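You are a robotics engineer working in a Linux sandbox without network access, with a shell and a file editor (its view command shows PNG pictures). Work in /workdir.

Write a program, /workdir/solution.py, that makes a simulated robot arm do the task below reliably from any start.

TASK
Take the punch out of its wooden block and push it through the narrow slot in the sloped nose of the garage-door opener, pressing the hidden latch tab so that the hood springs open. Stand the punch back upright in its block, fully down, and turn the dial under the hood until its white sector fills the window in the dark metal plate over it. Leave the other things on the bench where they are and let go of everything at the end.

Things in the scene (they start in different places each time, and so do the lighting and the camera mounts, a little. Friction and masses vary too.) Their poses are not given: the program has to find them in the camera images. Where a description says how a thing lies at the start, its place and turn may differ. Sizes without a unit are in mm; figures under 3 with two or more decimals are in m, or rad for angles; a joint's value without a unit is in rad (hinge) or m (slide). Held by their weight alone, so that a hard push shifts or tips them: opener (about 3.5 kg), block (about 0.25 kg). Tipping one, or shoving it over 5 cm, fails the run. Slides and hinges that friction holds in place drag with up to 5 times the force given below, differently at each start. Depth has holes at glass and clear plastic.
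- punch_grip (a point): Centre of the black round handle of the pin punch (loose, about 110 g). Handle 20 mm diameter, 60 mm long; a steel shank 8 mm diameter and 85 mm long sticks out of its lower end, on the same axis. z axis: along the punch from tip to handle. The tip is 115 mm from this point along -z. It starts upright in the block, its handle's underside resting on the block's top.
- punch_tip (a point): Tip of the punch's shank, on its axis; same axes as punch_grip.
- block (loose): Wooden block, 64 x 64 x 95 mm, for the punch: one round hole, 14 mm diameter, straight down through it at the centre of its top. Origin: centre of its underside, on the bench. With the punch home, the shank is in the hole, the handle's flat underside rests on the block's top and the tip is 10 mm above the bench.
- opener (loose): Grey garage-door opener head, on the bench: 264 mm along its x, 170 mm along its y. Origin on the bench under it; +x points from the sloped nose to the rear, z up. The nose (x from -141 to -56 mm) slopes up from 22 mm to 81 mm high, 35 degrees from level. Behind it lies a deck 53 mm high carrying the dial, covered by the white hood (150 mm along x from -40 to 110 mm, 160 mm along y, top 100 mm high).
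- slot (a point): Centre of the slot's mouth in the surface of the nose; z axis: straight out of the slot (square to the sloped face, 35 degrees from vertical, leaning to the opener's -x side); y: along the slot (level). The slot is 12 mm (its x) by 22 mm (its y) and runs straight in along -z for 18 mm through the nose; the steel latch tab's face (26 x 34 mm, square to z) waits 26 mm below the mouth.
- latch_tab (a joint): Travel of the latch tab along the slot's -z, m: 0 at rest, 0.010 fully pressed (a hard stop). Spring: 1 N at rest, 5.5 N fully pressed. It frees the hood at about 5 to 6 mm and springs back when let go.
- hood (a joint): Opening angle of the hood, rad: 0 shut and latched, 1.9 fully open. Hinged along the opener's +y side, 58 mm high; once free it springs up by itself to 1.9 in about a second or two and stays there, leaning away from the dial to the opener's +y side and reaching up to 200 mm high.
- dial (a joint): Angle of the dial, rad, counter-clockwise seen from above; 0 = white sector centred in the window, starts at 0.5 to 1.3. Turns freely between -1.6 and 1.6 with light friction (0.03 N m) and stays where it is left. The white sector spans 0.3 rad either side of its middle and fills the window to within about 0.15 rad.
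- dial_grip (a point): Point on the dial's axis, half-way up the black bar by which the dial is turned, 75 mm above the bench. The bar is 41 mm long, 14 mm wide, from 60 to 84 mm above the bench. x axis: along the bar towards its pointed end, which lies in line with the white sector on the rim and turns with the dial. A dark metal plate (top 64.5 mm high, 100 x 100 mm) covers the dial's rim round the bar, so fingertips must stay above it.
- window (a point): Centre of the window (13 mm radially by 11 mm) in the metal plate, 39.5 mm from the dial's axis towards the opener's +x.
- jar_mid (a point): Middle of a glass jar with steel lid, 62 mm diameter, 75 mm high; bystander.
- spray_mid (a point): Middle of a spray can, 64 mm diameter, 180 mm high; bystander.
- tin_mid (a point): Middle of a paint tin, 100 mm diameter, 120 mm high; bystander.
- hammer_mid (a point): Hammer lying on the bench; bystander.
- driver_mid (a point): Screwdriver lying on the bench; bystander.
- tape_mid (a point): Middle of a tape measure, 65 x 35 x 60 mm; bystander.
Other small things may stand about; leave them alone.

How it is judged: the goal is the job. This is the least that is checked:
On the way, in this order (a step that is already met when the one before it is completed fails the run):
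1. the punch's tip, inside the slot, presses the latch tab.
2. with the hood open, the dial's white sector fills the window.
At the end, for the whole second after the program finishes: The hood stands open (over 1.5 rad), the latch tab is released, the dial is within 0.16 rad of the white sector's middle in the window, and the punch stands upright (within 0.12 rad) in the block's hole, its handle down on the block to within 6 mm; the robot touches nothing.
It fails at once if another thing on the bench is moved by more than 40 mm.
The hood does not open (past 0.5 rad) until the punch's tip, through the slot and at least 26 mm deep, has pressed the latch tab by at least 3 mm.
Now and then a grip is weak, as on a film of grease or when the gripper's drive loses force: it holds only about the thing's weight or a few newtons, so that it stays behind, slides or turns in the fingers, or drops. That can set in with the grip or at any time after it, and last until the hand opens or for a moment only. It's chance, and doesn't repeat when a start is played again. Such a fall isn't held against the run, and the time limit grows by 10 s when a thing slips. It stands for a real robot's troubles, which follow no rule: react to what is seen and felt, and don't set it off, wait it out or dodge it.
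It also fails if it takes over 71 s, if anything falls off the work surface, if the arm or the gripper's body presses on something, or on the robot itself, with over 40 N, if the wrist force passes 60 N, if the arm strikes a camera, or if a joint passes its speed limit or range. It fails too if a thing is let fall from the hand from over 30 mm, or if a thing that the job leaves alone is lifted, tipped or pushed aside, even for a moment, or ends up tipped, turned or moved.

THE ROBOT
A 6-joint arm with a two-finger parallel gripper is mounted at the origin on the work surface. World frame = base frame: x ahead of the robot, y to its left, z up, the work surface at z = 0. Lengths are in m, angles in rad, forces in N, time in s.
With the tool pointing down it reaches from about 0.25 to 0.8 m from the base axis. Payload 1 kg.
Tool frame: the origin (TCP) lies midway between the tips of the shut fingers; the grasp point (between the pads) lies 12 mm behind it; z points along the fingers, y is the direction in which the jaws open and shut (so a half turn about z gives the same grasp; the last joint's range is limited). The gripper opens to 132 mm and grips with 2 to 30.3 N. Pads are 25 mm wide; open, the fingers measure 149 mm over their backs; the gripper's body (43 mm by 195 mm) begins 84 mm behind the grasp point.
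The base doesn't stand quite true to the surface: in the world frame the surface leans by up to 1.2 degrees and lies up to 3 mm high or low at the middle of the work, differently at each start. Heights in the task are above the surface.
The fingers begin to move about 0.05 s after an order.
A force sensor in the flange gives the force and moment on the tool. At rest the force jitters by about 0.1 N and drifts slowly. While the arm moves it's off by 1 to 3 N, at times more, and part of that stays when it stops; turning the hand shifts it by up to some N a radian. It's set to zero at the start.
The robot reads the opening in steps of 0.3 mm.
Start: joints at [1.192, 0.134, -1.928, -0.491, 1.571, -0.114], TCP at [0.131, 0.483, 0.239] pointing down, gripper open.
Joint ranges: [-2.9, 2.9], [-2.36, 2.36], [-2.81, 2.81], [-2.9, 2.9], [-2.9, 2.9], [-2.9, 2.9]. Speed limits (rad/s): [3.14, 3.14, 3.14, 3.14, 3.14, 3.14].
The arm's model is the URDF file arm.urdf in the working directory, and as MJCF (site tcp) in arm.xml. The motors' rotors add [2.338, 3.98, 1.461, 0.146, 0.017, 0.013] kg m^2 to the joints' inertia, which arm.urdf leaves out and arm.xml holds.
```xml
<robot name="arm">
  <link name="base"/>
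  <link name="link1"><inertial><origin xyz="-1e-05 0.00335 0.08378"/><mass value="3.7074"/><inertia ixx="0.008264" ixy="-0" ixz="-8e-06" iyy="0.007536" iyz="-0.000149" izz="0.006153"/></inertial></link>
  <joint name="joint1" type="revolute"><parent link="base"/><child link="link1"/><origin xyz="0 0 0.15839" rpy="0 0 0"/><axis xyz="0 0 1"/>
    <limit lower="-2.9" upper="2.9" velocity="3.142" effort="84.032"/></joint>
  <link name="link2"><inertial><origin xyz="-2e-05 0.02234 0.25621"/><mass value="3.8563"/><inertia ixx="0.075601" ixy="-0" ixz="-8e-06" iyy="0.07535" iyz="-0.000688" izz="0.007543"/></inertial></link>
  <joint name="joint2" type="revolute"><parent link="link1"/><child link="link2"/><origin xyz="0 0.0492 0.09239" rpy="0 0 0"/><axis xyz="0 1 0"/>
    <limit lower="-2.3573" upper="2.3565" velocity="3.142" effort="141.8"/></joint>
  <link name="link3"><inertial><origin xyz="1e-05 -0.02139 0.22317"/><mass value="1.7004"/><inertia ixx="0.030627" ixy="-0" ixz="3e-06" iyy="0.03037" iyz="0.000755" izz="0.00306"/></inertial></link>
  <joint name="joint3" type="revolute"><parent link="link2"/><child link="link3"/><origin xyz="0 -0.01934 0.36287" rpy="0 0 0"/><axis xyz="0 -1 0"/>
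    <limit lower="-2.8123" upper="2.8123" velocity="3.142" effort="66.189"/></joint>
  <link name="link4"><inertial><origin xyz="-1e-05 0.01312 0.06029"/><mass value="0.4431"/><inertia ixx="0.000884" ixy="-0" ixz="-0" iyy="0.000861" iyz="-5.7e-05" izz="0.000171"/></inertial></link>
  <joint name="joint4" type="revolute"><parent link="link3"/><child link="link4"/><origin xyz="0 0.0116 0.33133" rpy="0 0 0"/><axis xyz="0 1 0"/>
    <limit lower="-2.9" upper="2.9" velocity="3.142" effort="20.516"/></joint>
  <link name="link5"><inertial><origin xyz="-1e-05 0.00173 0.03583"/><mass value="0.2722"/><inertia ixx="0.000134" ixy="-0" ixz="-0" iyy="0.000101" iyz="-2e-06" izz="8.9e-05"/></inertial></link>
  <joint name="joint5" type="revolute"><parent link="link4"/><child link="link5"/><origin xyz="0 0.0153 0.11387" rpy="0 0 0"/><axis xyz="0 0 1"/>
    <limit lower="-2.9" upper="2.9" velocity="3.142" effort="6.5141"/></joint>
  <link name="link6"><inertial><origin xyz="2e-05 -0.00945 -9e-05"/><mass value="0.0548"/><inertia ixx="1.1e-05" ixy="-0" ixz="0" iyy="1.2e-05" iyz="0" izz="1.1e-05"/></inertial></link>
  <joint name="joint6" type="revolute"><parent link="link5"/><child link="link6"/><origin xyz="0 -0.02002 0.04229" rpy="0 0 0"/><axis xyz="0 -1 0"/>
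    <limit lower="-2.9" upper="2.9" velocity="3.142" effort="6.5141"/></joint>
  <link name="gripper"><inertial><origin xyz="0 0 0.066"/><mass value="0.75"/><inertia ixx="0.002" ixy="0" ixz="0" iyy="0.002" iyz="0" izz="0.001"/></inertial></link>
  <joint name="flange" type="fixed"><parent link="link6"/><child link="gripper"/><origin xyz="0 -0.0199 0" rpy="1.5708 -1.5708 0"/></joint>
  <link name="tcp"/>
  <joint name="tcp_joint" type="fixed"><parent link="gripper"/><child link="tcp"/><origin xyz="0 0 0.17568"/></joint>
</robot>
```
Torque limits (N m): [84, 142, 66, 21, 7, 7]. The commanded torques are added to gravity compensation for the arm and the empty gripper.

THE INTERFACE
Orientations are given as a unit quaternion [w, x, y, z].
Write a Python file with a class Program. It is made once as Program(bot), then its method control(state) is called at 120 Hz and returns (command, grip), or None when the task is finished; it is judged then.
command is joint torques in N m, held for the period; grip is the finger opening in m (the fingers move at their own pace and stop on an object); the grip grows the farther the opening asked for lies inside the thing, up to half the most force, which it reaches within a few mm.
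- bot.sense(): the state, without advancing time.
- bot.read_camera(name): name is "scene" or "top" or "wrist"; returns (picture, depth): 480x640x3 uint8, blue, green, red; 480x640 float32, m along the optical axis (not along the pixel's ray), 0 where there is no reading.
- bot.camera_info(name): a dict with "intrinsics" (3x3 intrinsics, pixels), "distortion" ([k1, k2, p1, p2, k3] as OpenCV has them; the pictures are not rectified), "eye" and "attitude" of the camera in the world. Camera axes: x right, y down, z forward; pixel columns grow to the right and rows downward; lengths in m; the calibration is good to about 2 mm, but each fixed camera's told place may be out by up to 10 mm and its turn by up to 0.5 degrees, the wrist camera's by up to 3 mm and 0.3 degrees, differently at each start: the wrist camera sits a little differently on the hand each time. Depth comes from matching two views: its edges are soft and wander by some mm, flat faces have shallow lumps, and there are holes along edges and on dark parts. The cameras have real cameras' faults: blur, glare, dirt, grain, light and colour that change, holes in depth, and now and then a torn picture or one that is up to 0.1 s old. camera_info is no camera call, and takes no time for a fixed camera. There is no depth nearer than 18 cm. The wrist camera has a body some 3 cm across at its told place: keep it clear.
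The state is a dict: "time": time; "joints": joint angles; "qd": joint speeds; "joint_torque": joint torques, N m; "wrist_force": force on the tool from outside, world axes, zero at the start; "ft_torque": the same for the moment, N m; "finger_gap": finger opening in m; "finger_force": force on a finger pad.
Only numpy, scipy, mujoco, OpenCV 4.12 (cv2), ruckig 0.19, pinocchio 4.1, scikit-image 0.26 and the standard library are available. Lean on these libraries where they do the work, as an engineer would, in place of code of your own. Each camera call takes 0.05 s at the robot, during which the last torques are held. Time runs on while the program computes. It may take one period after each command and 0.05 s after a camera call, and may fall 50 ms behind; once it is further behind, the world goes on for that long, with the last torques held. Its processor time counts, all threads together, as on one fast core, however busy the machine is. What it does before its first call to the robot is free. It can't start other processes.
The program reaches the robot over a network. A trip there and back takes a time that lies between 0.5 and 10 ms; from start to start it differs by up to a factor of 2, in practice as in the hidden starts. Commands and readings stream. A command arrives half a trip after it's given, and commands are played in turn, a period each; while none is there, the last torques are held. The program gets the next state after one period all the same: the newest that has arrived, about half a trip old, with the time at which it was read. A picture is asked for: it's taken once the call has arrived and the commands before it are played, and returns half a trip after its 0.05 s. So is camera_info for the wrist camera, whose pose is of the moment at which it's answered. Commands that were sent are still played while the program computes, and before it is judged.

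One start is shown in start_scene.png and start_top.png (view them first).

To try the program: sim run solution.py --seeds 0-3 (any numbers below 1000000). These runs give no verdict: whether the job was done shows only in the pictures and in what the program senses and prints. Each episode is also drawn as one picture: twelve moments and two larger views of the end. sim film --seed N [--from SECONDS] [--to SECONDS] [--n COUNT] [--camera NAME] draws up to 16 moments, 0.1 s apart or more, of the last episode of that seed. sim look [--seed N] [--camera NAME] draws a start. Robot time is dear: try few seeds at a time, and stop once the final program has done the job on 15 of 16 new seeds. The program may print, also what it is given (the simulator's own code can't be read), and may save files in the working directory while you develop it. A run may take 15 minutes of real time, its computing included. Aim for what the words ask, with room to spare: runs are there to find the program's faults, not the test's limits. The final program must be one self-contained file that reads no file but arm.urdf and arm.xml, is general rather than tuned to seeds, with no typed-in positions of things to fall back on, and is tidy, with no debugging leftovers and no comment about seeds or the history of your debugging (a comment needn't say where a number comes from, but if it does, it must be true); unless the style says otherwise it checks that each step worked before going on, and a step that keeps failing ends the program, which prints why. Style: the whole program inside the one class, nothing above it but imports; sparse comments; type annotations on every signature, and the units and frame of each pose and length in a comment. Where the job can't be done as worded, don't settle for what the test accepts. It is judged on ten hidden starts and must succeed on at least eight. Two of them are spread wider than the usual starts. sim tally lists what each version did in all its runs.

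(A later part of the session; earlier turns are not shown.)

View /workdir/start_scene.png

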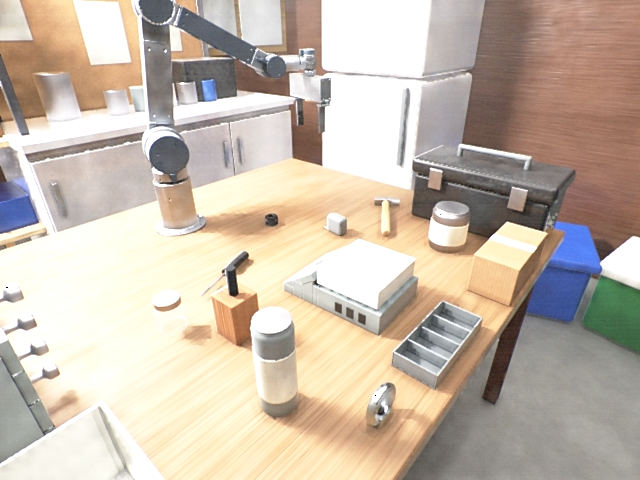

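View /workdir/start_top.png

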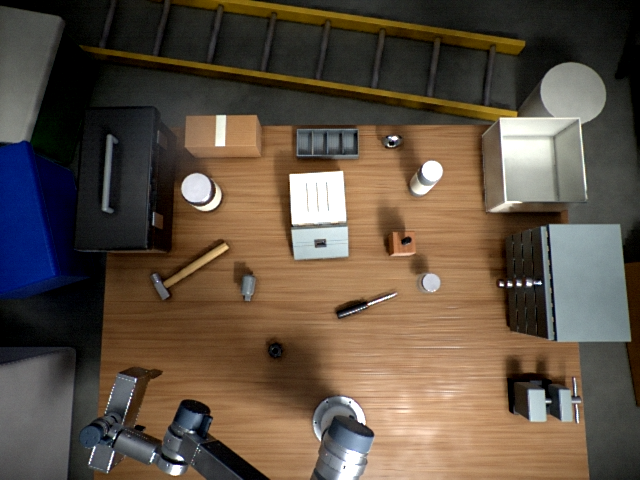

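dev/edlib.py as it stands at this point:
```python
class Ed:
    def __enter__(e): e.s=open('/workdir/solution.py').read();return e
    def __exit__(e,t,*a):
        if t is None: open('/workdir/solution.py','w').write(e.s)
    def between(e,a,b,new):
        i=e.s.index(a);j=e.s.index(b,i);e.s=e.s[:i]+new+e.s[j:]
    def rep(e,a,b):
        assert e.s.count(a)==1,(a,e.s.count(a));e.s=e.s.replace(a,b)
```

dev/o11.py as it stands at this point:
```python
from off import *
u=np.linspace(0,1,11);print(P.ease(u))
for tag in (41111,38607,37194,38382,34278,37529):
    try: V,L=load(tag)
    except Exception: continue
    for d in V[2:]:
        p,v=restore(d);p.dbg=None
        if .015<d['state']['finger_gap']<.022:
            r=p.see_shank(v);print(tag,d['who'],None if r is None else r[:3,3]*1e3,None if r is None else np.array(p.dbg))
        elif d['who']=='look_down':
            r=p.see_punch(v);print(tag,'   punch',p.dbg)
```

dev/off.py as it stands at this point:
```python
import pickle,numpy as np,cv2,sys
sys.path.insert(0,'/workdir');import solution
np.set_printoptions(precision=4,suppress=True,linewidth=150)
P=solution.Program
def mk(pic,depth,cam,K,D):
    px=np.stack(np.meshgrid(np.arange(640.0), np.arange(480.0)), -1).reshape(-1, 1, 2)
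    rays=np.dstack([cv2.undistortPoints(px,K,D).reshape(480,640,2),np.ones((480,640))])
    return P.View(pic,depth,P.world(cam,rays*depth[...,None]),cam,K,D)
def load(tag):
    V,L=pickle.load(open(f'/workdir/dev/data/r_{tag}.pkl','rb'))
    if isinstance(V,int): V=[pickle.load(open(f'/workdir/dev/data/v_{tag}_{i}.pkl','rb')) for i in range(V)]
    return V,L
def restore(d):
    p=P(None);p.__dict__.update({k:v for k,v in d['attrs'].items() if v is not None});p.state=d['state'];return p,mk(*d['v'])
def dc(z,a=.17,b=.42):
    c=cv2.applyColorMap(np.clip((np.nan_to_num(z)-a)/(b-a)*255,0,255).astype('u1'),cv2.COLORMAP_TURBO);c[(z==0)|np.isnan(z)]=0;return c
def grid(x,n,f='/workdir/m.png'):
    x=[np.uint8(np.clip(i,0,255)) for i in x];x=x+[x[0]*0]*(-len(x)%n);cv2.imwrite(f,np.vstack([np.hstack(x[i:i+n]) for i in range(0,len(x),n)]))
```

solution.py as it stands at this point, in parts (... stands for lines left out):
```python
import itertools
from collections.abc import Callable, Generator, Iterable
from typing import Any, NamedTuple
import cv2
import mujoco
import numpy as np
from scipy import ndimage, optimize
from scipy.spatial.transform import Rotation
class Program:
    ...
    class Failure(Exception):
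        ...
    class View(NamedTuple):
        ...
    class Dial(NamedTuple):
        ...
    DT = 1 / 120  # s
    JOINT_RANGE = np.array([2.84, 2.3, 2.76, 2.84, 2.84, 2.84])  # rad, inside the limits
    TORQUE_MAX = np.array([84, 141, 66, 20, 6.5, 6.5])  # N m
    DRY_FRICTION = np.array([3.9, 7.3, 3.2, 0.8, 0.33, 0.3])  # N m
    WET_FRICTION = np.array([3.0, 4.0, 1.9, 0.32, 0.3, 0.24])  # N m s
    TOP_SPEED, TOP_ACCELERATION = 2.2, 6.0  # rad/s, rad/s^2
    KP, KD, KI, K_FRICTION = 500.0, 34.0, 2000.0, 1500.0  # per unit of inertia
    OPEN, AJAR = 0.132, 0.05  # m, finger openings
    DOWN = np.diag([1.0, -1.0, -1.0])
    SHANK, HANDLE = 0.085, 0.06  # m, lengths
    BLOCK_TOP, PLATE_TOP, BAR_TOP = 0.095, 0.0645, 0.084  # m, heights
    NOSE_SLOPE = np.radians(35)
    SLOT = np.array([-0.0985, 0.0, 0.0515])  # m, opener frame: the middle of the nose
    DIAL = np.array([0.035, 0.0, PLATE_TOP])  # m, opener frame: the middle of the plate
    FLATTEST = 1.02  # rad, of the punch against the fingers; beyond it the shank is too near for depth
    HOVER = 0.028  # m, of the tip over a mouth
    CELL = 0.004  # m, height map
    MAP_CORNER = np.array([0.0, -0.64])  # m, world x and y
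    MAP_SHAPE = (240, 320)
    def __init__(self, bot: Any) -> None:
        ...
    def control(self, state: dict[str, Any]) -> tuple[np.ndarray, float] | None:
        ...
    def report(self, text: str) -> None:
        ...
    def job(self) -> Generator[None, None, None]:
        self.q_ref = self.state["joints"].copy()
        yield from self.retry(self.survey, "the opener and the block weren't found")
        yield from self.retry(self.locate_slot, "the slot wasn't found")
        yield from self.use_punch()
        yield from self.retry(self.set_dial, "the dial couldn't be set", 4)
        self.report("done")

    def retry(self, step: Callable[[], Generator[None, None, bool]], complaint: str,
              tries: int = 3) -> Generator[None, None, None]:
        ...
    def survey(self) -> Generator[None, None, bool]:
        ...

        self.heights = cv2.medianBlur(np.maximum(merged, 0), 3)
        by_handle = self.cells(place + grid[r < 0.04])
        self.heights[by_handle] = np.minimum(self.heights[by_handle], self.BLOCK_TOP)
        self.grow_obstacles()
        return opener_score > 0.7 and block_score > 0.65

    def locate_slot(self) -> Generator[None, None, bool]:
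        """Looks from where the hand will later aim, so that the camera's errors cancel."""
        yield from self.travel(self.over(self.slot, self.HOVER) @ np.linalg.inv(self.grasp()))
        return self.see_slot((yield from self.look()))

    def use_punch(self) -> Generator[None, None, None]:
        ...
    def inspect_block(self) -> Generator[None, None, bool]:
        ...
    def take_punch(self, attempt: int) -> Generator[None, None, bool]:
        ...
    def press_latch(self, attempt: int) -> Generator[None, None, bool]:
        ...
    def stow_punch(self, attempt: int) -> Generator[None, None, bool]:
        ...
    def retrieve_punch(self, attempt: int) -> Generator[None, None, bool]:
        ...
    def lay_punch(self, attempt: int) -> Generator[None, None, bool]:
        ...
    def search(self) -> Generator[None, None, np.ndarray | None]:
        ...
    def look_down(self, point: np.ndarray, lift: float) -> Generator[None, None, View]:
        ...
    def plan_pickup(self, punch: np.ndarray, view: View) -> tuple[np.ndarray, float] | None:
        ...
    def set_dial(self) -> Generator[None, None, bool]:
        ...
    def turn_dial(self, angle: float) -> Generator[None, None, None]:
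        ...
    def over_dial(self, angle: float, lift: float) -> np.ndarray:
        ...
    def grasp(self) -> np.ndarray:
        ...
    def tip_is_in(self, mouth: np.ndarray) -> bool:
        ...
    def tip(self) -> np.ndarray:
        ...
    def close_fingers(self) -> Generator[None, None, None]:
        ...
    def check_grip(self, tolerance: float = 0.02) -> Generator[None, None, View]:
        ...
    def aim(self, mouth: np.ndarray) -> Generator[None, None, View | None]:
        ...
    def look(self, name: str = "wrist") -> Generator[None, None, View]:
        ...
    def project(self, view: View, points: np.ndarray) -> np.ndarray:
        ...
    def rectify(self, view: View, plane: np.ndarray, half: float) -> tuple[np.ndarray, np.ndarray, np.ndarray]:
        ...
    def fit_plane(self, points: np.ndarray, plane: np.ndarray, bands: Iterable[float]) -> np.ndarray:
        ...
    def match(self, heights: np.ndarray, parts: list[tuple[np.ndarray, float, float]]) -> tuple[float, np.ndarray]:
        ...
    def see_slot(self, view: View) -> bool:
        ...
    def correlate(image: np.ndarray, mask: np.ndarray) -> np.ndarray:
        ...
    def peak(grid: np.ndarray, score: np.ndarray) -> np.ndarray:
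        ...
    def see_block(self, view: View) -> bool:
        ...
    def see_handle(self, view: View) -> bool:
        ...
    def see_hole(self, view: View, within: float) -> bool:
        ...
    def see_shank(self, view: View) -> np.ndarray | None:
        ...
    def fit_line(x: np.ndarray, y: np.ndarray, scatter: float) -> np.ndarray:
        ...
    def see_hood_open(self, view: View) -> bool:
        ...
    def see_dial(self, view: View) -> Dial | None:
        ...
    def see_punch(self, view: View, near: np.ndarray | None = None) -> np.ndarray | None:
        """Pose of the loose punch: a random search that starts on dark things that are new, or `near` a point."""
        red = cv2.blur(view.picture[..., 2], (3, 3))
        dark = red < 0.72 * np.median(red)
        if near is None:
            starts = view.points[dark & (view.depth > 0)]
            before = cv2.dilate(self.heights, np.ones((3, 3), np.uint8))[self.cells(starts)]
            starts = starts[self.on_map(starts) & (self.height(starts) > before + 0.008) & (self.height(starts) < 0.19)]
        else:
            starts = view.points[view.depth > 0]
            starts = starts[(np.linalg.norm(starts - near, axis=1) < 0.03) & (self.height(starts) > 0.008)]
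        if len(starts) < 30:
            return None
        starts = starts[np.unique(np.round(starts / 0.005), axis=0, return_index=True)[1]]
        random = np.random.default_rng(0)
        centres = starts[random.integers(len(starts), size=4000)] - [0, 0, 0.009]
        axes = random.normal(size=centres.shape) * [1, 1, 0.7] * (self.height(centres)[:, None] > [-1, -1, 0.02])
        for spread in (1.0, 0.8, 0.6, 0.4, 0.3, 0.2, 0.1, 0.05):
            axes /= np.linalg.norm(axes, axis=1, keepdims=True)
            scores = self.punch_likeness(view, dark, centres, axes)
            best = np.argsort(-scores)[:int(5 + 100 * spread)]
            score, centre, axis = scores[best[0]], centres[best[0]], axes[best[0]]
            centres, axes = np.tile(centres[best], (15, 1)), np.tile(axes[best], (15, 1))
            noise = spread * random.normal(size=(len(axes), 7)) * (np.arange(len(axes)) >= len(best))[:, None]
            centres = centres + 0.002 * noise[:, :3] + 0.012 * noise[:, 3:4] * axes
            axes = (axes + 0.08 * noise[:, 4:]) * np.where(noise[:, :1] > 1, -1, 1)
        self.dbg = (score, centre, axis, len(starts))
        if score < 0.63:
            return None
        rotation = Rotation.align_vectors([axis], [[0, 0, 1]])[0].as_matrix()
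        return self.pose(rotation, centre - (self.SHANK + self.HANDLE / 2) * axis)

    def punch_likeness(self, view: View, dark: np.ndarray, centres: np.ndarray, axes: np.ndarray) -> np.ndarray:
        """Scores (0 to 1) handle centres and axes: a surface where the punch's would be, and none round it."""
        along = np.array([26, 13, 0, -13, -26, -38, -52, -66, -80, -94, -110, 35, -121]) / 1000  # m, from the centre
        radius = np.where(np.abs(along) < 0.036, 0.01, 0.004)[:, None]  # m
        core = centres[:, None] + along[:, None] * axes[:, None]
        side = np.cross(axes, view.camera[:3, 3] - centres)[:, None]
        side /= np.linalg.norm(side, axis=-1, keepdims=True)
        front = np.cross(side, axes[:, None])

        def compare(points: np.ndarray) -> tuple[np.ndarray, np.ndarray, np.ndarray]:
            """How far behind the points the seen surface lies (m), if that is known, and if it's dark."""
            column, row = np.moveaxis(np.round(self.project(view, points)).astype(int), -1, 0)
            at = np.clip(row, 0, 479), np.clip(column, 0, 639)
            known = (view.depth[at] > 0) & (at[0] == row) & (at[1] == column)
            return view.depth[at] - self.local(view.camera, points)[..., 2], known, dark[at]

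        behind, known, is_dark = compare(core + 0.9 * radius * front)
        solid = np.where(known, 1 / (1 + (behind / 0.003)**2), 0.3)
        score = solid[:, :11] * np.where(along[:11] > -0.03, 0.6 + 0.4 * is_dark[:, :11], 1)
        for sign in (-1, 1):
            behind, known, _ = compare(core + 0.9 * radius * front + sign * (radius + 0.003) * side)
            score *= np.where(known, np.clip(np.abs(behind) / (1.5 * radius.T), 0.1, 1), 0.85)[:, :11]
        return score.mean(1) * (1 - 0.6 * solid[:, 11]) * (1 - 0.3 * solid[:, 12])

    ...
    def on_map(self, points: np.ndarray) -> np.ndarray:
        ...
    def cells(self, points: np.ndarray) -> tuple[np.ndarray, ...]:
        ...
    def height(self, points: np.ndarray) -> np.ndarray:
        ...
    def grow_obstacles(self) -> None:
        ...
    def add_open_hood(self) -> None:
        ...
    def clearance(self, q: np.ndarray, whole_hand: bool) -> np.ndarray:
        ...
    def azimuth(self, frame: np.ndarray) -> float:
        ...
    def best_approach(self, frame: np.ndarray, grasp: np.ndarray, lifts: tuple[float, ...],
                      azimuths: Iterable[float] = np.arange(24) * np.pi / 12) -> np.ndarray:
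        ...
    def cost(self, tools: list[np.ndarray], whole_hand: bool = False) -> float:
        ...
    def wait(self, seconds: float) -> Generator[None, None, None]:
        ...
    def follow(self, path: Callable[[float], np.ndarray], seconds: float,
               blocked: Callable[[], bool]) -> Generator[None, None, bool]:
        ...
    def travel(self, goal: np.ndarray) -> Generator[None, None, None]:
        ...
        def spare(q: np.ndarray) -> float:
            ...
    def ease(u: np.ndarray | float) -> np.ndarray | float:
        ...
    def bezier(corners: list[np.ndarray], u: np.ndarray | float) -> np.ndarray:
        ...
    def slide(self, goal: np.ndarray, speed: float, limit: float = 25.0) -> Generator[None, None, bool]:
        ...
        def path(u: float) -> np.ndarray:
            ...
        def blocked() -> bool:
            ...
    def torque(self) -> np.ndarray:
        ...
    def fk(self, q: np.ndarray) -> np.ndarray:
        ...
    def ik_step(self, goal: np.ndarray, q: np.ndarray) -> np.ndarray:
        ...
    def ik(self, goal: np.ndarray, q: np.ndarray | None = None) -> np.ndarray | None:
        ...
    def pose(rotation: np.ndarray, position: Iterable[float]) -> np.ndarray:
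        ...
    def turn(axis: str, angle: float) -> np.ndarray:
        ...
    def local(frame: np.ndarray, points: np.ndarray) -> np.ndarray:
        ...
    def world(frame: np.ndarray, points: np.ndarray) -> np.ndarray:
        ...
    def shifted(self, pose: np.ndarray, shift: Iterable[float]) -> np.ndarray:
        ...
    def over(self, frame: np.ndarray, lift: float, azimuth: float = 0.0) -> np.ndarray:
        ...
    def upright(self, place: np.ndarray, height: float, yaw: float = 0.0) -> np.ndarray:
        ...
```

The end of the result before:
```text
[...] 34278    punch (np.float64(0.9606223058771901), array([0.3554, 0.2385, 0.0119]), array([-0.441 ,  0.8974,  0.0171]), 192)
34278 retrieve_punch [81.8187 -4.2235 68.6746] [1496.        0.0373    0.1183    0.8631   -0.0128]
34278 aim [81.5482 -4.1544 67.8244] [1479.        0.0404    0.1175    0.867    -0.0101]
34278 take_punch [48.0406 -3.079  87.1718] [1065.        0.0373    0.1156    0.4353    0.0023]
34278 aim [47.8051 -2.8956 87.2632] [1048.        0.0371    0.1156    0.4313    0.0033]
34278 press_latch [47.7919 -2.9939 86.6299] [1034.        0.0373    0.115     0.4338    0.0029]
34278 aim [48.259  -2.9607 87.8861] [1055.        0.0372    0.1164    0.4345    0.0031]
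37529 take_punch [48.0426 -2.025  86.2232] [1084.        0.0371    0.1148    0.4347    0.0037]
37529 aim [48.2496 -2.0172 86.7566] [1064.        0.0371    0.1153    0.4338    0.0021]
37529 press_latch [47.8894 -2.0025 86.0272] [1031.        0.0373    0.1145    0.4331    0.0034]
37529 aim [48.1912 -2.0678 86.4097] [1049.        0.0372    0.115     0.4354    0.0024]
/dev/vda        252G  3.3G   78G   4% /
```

```bash
cd /workdir/dev; python - <<'E'
from edlib import *
with Ed() as e:
    e.rep("""        return score.mean(1) * (1 - 0.6""","""            behind, known, _ = compare(core[:, :5] + 0.007 * front + sign * 0.006 * side)  # the handle's shoulders
            score[:, :5] *= np.where(known, 0.3 + 0.7 / (1 + (behind / 0.006)**2), 0.85)
        return np.sqrt(score[:, :5].mean(1) * score[:, 5:].mean(1)) * (1 - 0.6""")
    e.rep("(1 - 0.6 * solid[:, 11]) * (1 - 0.3 * solid[:, 12])","ends")
    e.rep("        return np.sqrt(score[:, :5]","        ends = (1 - 0.6 * solid[:, 11]) * (1 - 0.3 * solid[:, 12])\n        return np.sqrt(score[:, :5]")
    e.rep("cv2.dilate(self.heights, np.ones((3, 3), np.uint8))","cv2.dilate(self.heights, np.ones((5, 5), np.uint8))")
E
cd ..; python dev/o11.py | grep "  punch"; cat > dev/o12.py <<'E'
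from off import *
# score of the best false match on views with the punch at home or in hand, novelty mask off
for tag in (41111,38607,37194,38382,34278,37529,40257,37682):
    V,L=load(tag);o=[]
    for d in V[2:]:
        if d['who'] in('locate_slot','set_dial'):
            p,v=restore(d);p.dbg=None;p.see_punch(v);a=p.dbg and round(p.dbg[0],2);p.heights=p.heights*0;p.dbg=None;p.see_punch(v);o.append((a and float(a),p.dbg and float(round(p.dbg[0],2))))
    print(tag,o)
E
python dev/o12.py
```

```text
41111    punch (np.float64(0.8212780612857112), array([0.2717, 0.1817, 0.0149]), array([-0.8837,  0.4677,  0.0168]), 134)
41111    punch (np.float64(0.914937106647682), array([0.2713, 0.1823, 0.0159]), array([-0.8842,  0.4667,  0.0195]), 178)
41111    punch (np.float64(0.9007788577199733), array([ 0.4414, -0.187 ,  0.0113]), array([-0.1994, -0.9799,  0.0082]), 99)
41111    punch (np.float64(0.9195052245728383), array([ 0.4411, -0.187 ,  0.0123]), array([-0.2223, -0.9748,  0.0166]), 109)
41111    punch (np.float64(0.9260890804361134), array([0.2709, 0.3498, 0.0167]), array([ 0.7627, -0.6467, -0.0098]), 176)
41111    punch (np.float64(0.9532902528106584), array([0.2721, 0.3474, 0.0164]), array([ 0.7577, -0.6523, -0.0192]), 204)
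38607    punch (np.float64(0.5593717215187114), array([0.84  , 0.1008, 0.017 ]), array([ 0.0166,  0.9954, -0.094 ]), 50)
38607    punch (np.float64(0.44275275360240024), array([0.5861, 0.1171, 0.0676]), array([ 0.3025,  0.9529, -0.0195]), 24)
38607    punch (np.float64(0.930907713487517), array([0.3282, 0.0668, 0.0109]), array([-0.9881,  0.1519,  0.0239]), 119)
38607    punch (np.float64(0.9540072661365524), array([0.3287, 0.0669, 0.0117]), array([-0.989 ,  0.1461,  0.0216]), 131)
38607    punch (np.float64(0.8986518616025588), array([ 0.2996, -0.2   ,  0.0094]), array([0.5642, 0.8256, 0.0026]), 145)
38607    punch (np.float64(0.9322755490929947), array([ 0.3003, -0.1987,  0.01  ]), array([0.5534, 0.8329, 0.0012]), 177)
38382    punch (np.float64(0.7517201166934941), array([0.4228, 0.1686, 0.0973]), array([-0.5762,  0.6494,  0.4963]), 164)
38382    punch (np.float64(0.7394862400912278), array([0.4227, 0.1694, 0.0972]), array([-0.5654,  0.6662,  0.4864]), 155)
34278    punch (np.float64(0.9178043186187594), array([0.3548, 0.2358, 0.0116]), array([-0.4476,  0.8939,  0.0258]), 128)
34278    punch (np.float64(0.9555609071032316), array([0.3531, 0.2395, 0.0122]), array([-0.4573,  0.8891,  0.0203]), 154)
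41111 [(0.49, 0.48)]
38607 [(None, 0.36), (0.53, 0.53), (None, 0.44), (0.37, 0.52)]
37194 [(0.42, 0.33), (0.28, 0.4), (0.21, 0.38), (0.33, 0.39)]
38382 [(None, 0.65), (0.21, 0.39), (None, 0.58), (0.23, 0.5)]
34278 [(None, 0.4), (0.54, 0.51), (0.21, 0.5), (0.27, 0.55)]
37529 [(0.54, 0.64), (0.49, 0.52), (0.62, 0.48), (0.52, 0.48)]
40257 [(None, 0.64), (0.26, 0.43), (None, 0.38), (0.3, 0.43)]
37682 [(None, 0.34), (None, 0.36), (None, 0.43), (None, 0.39)]
```

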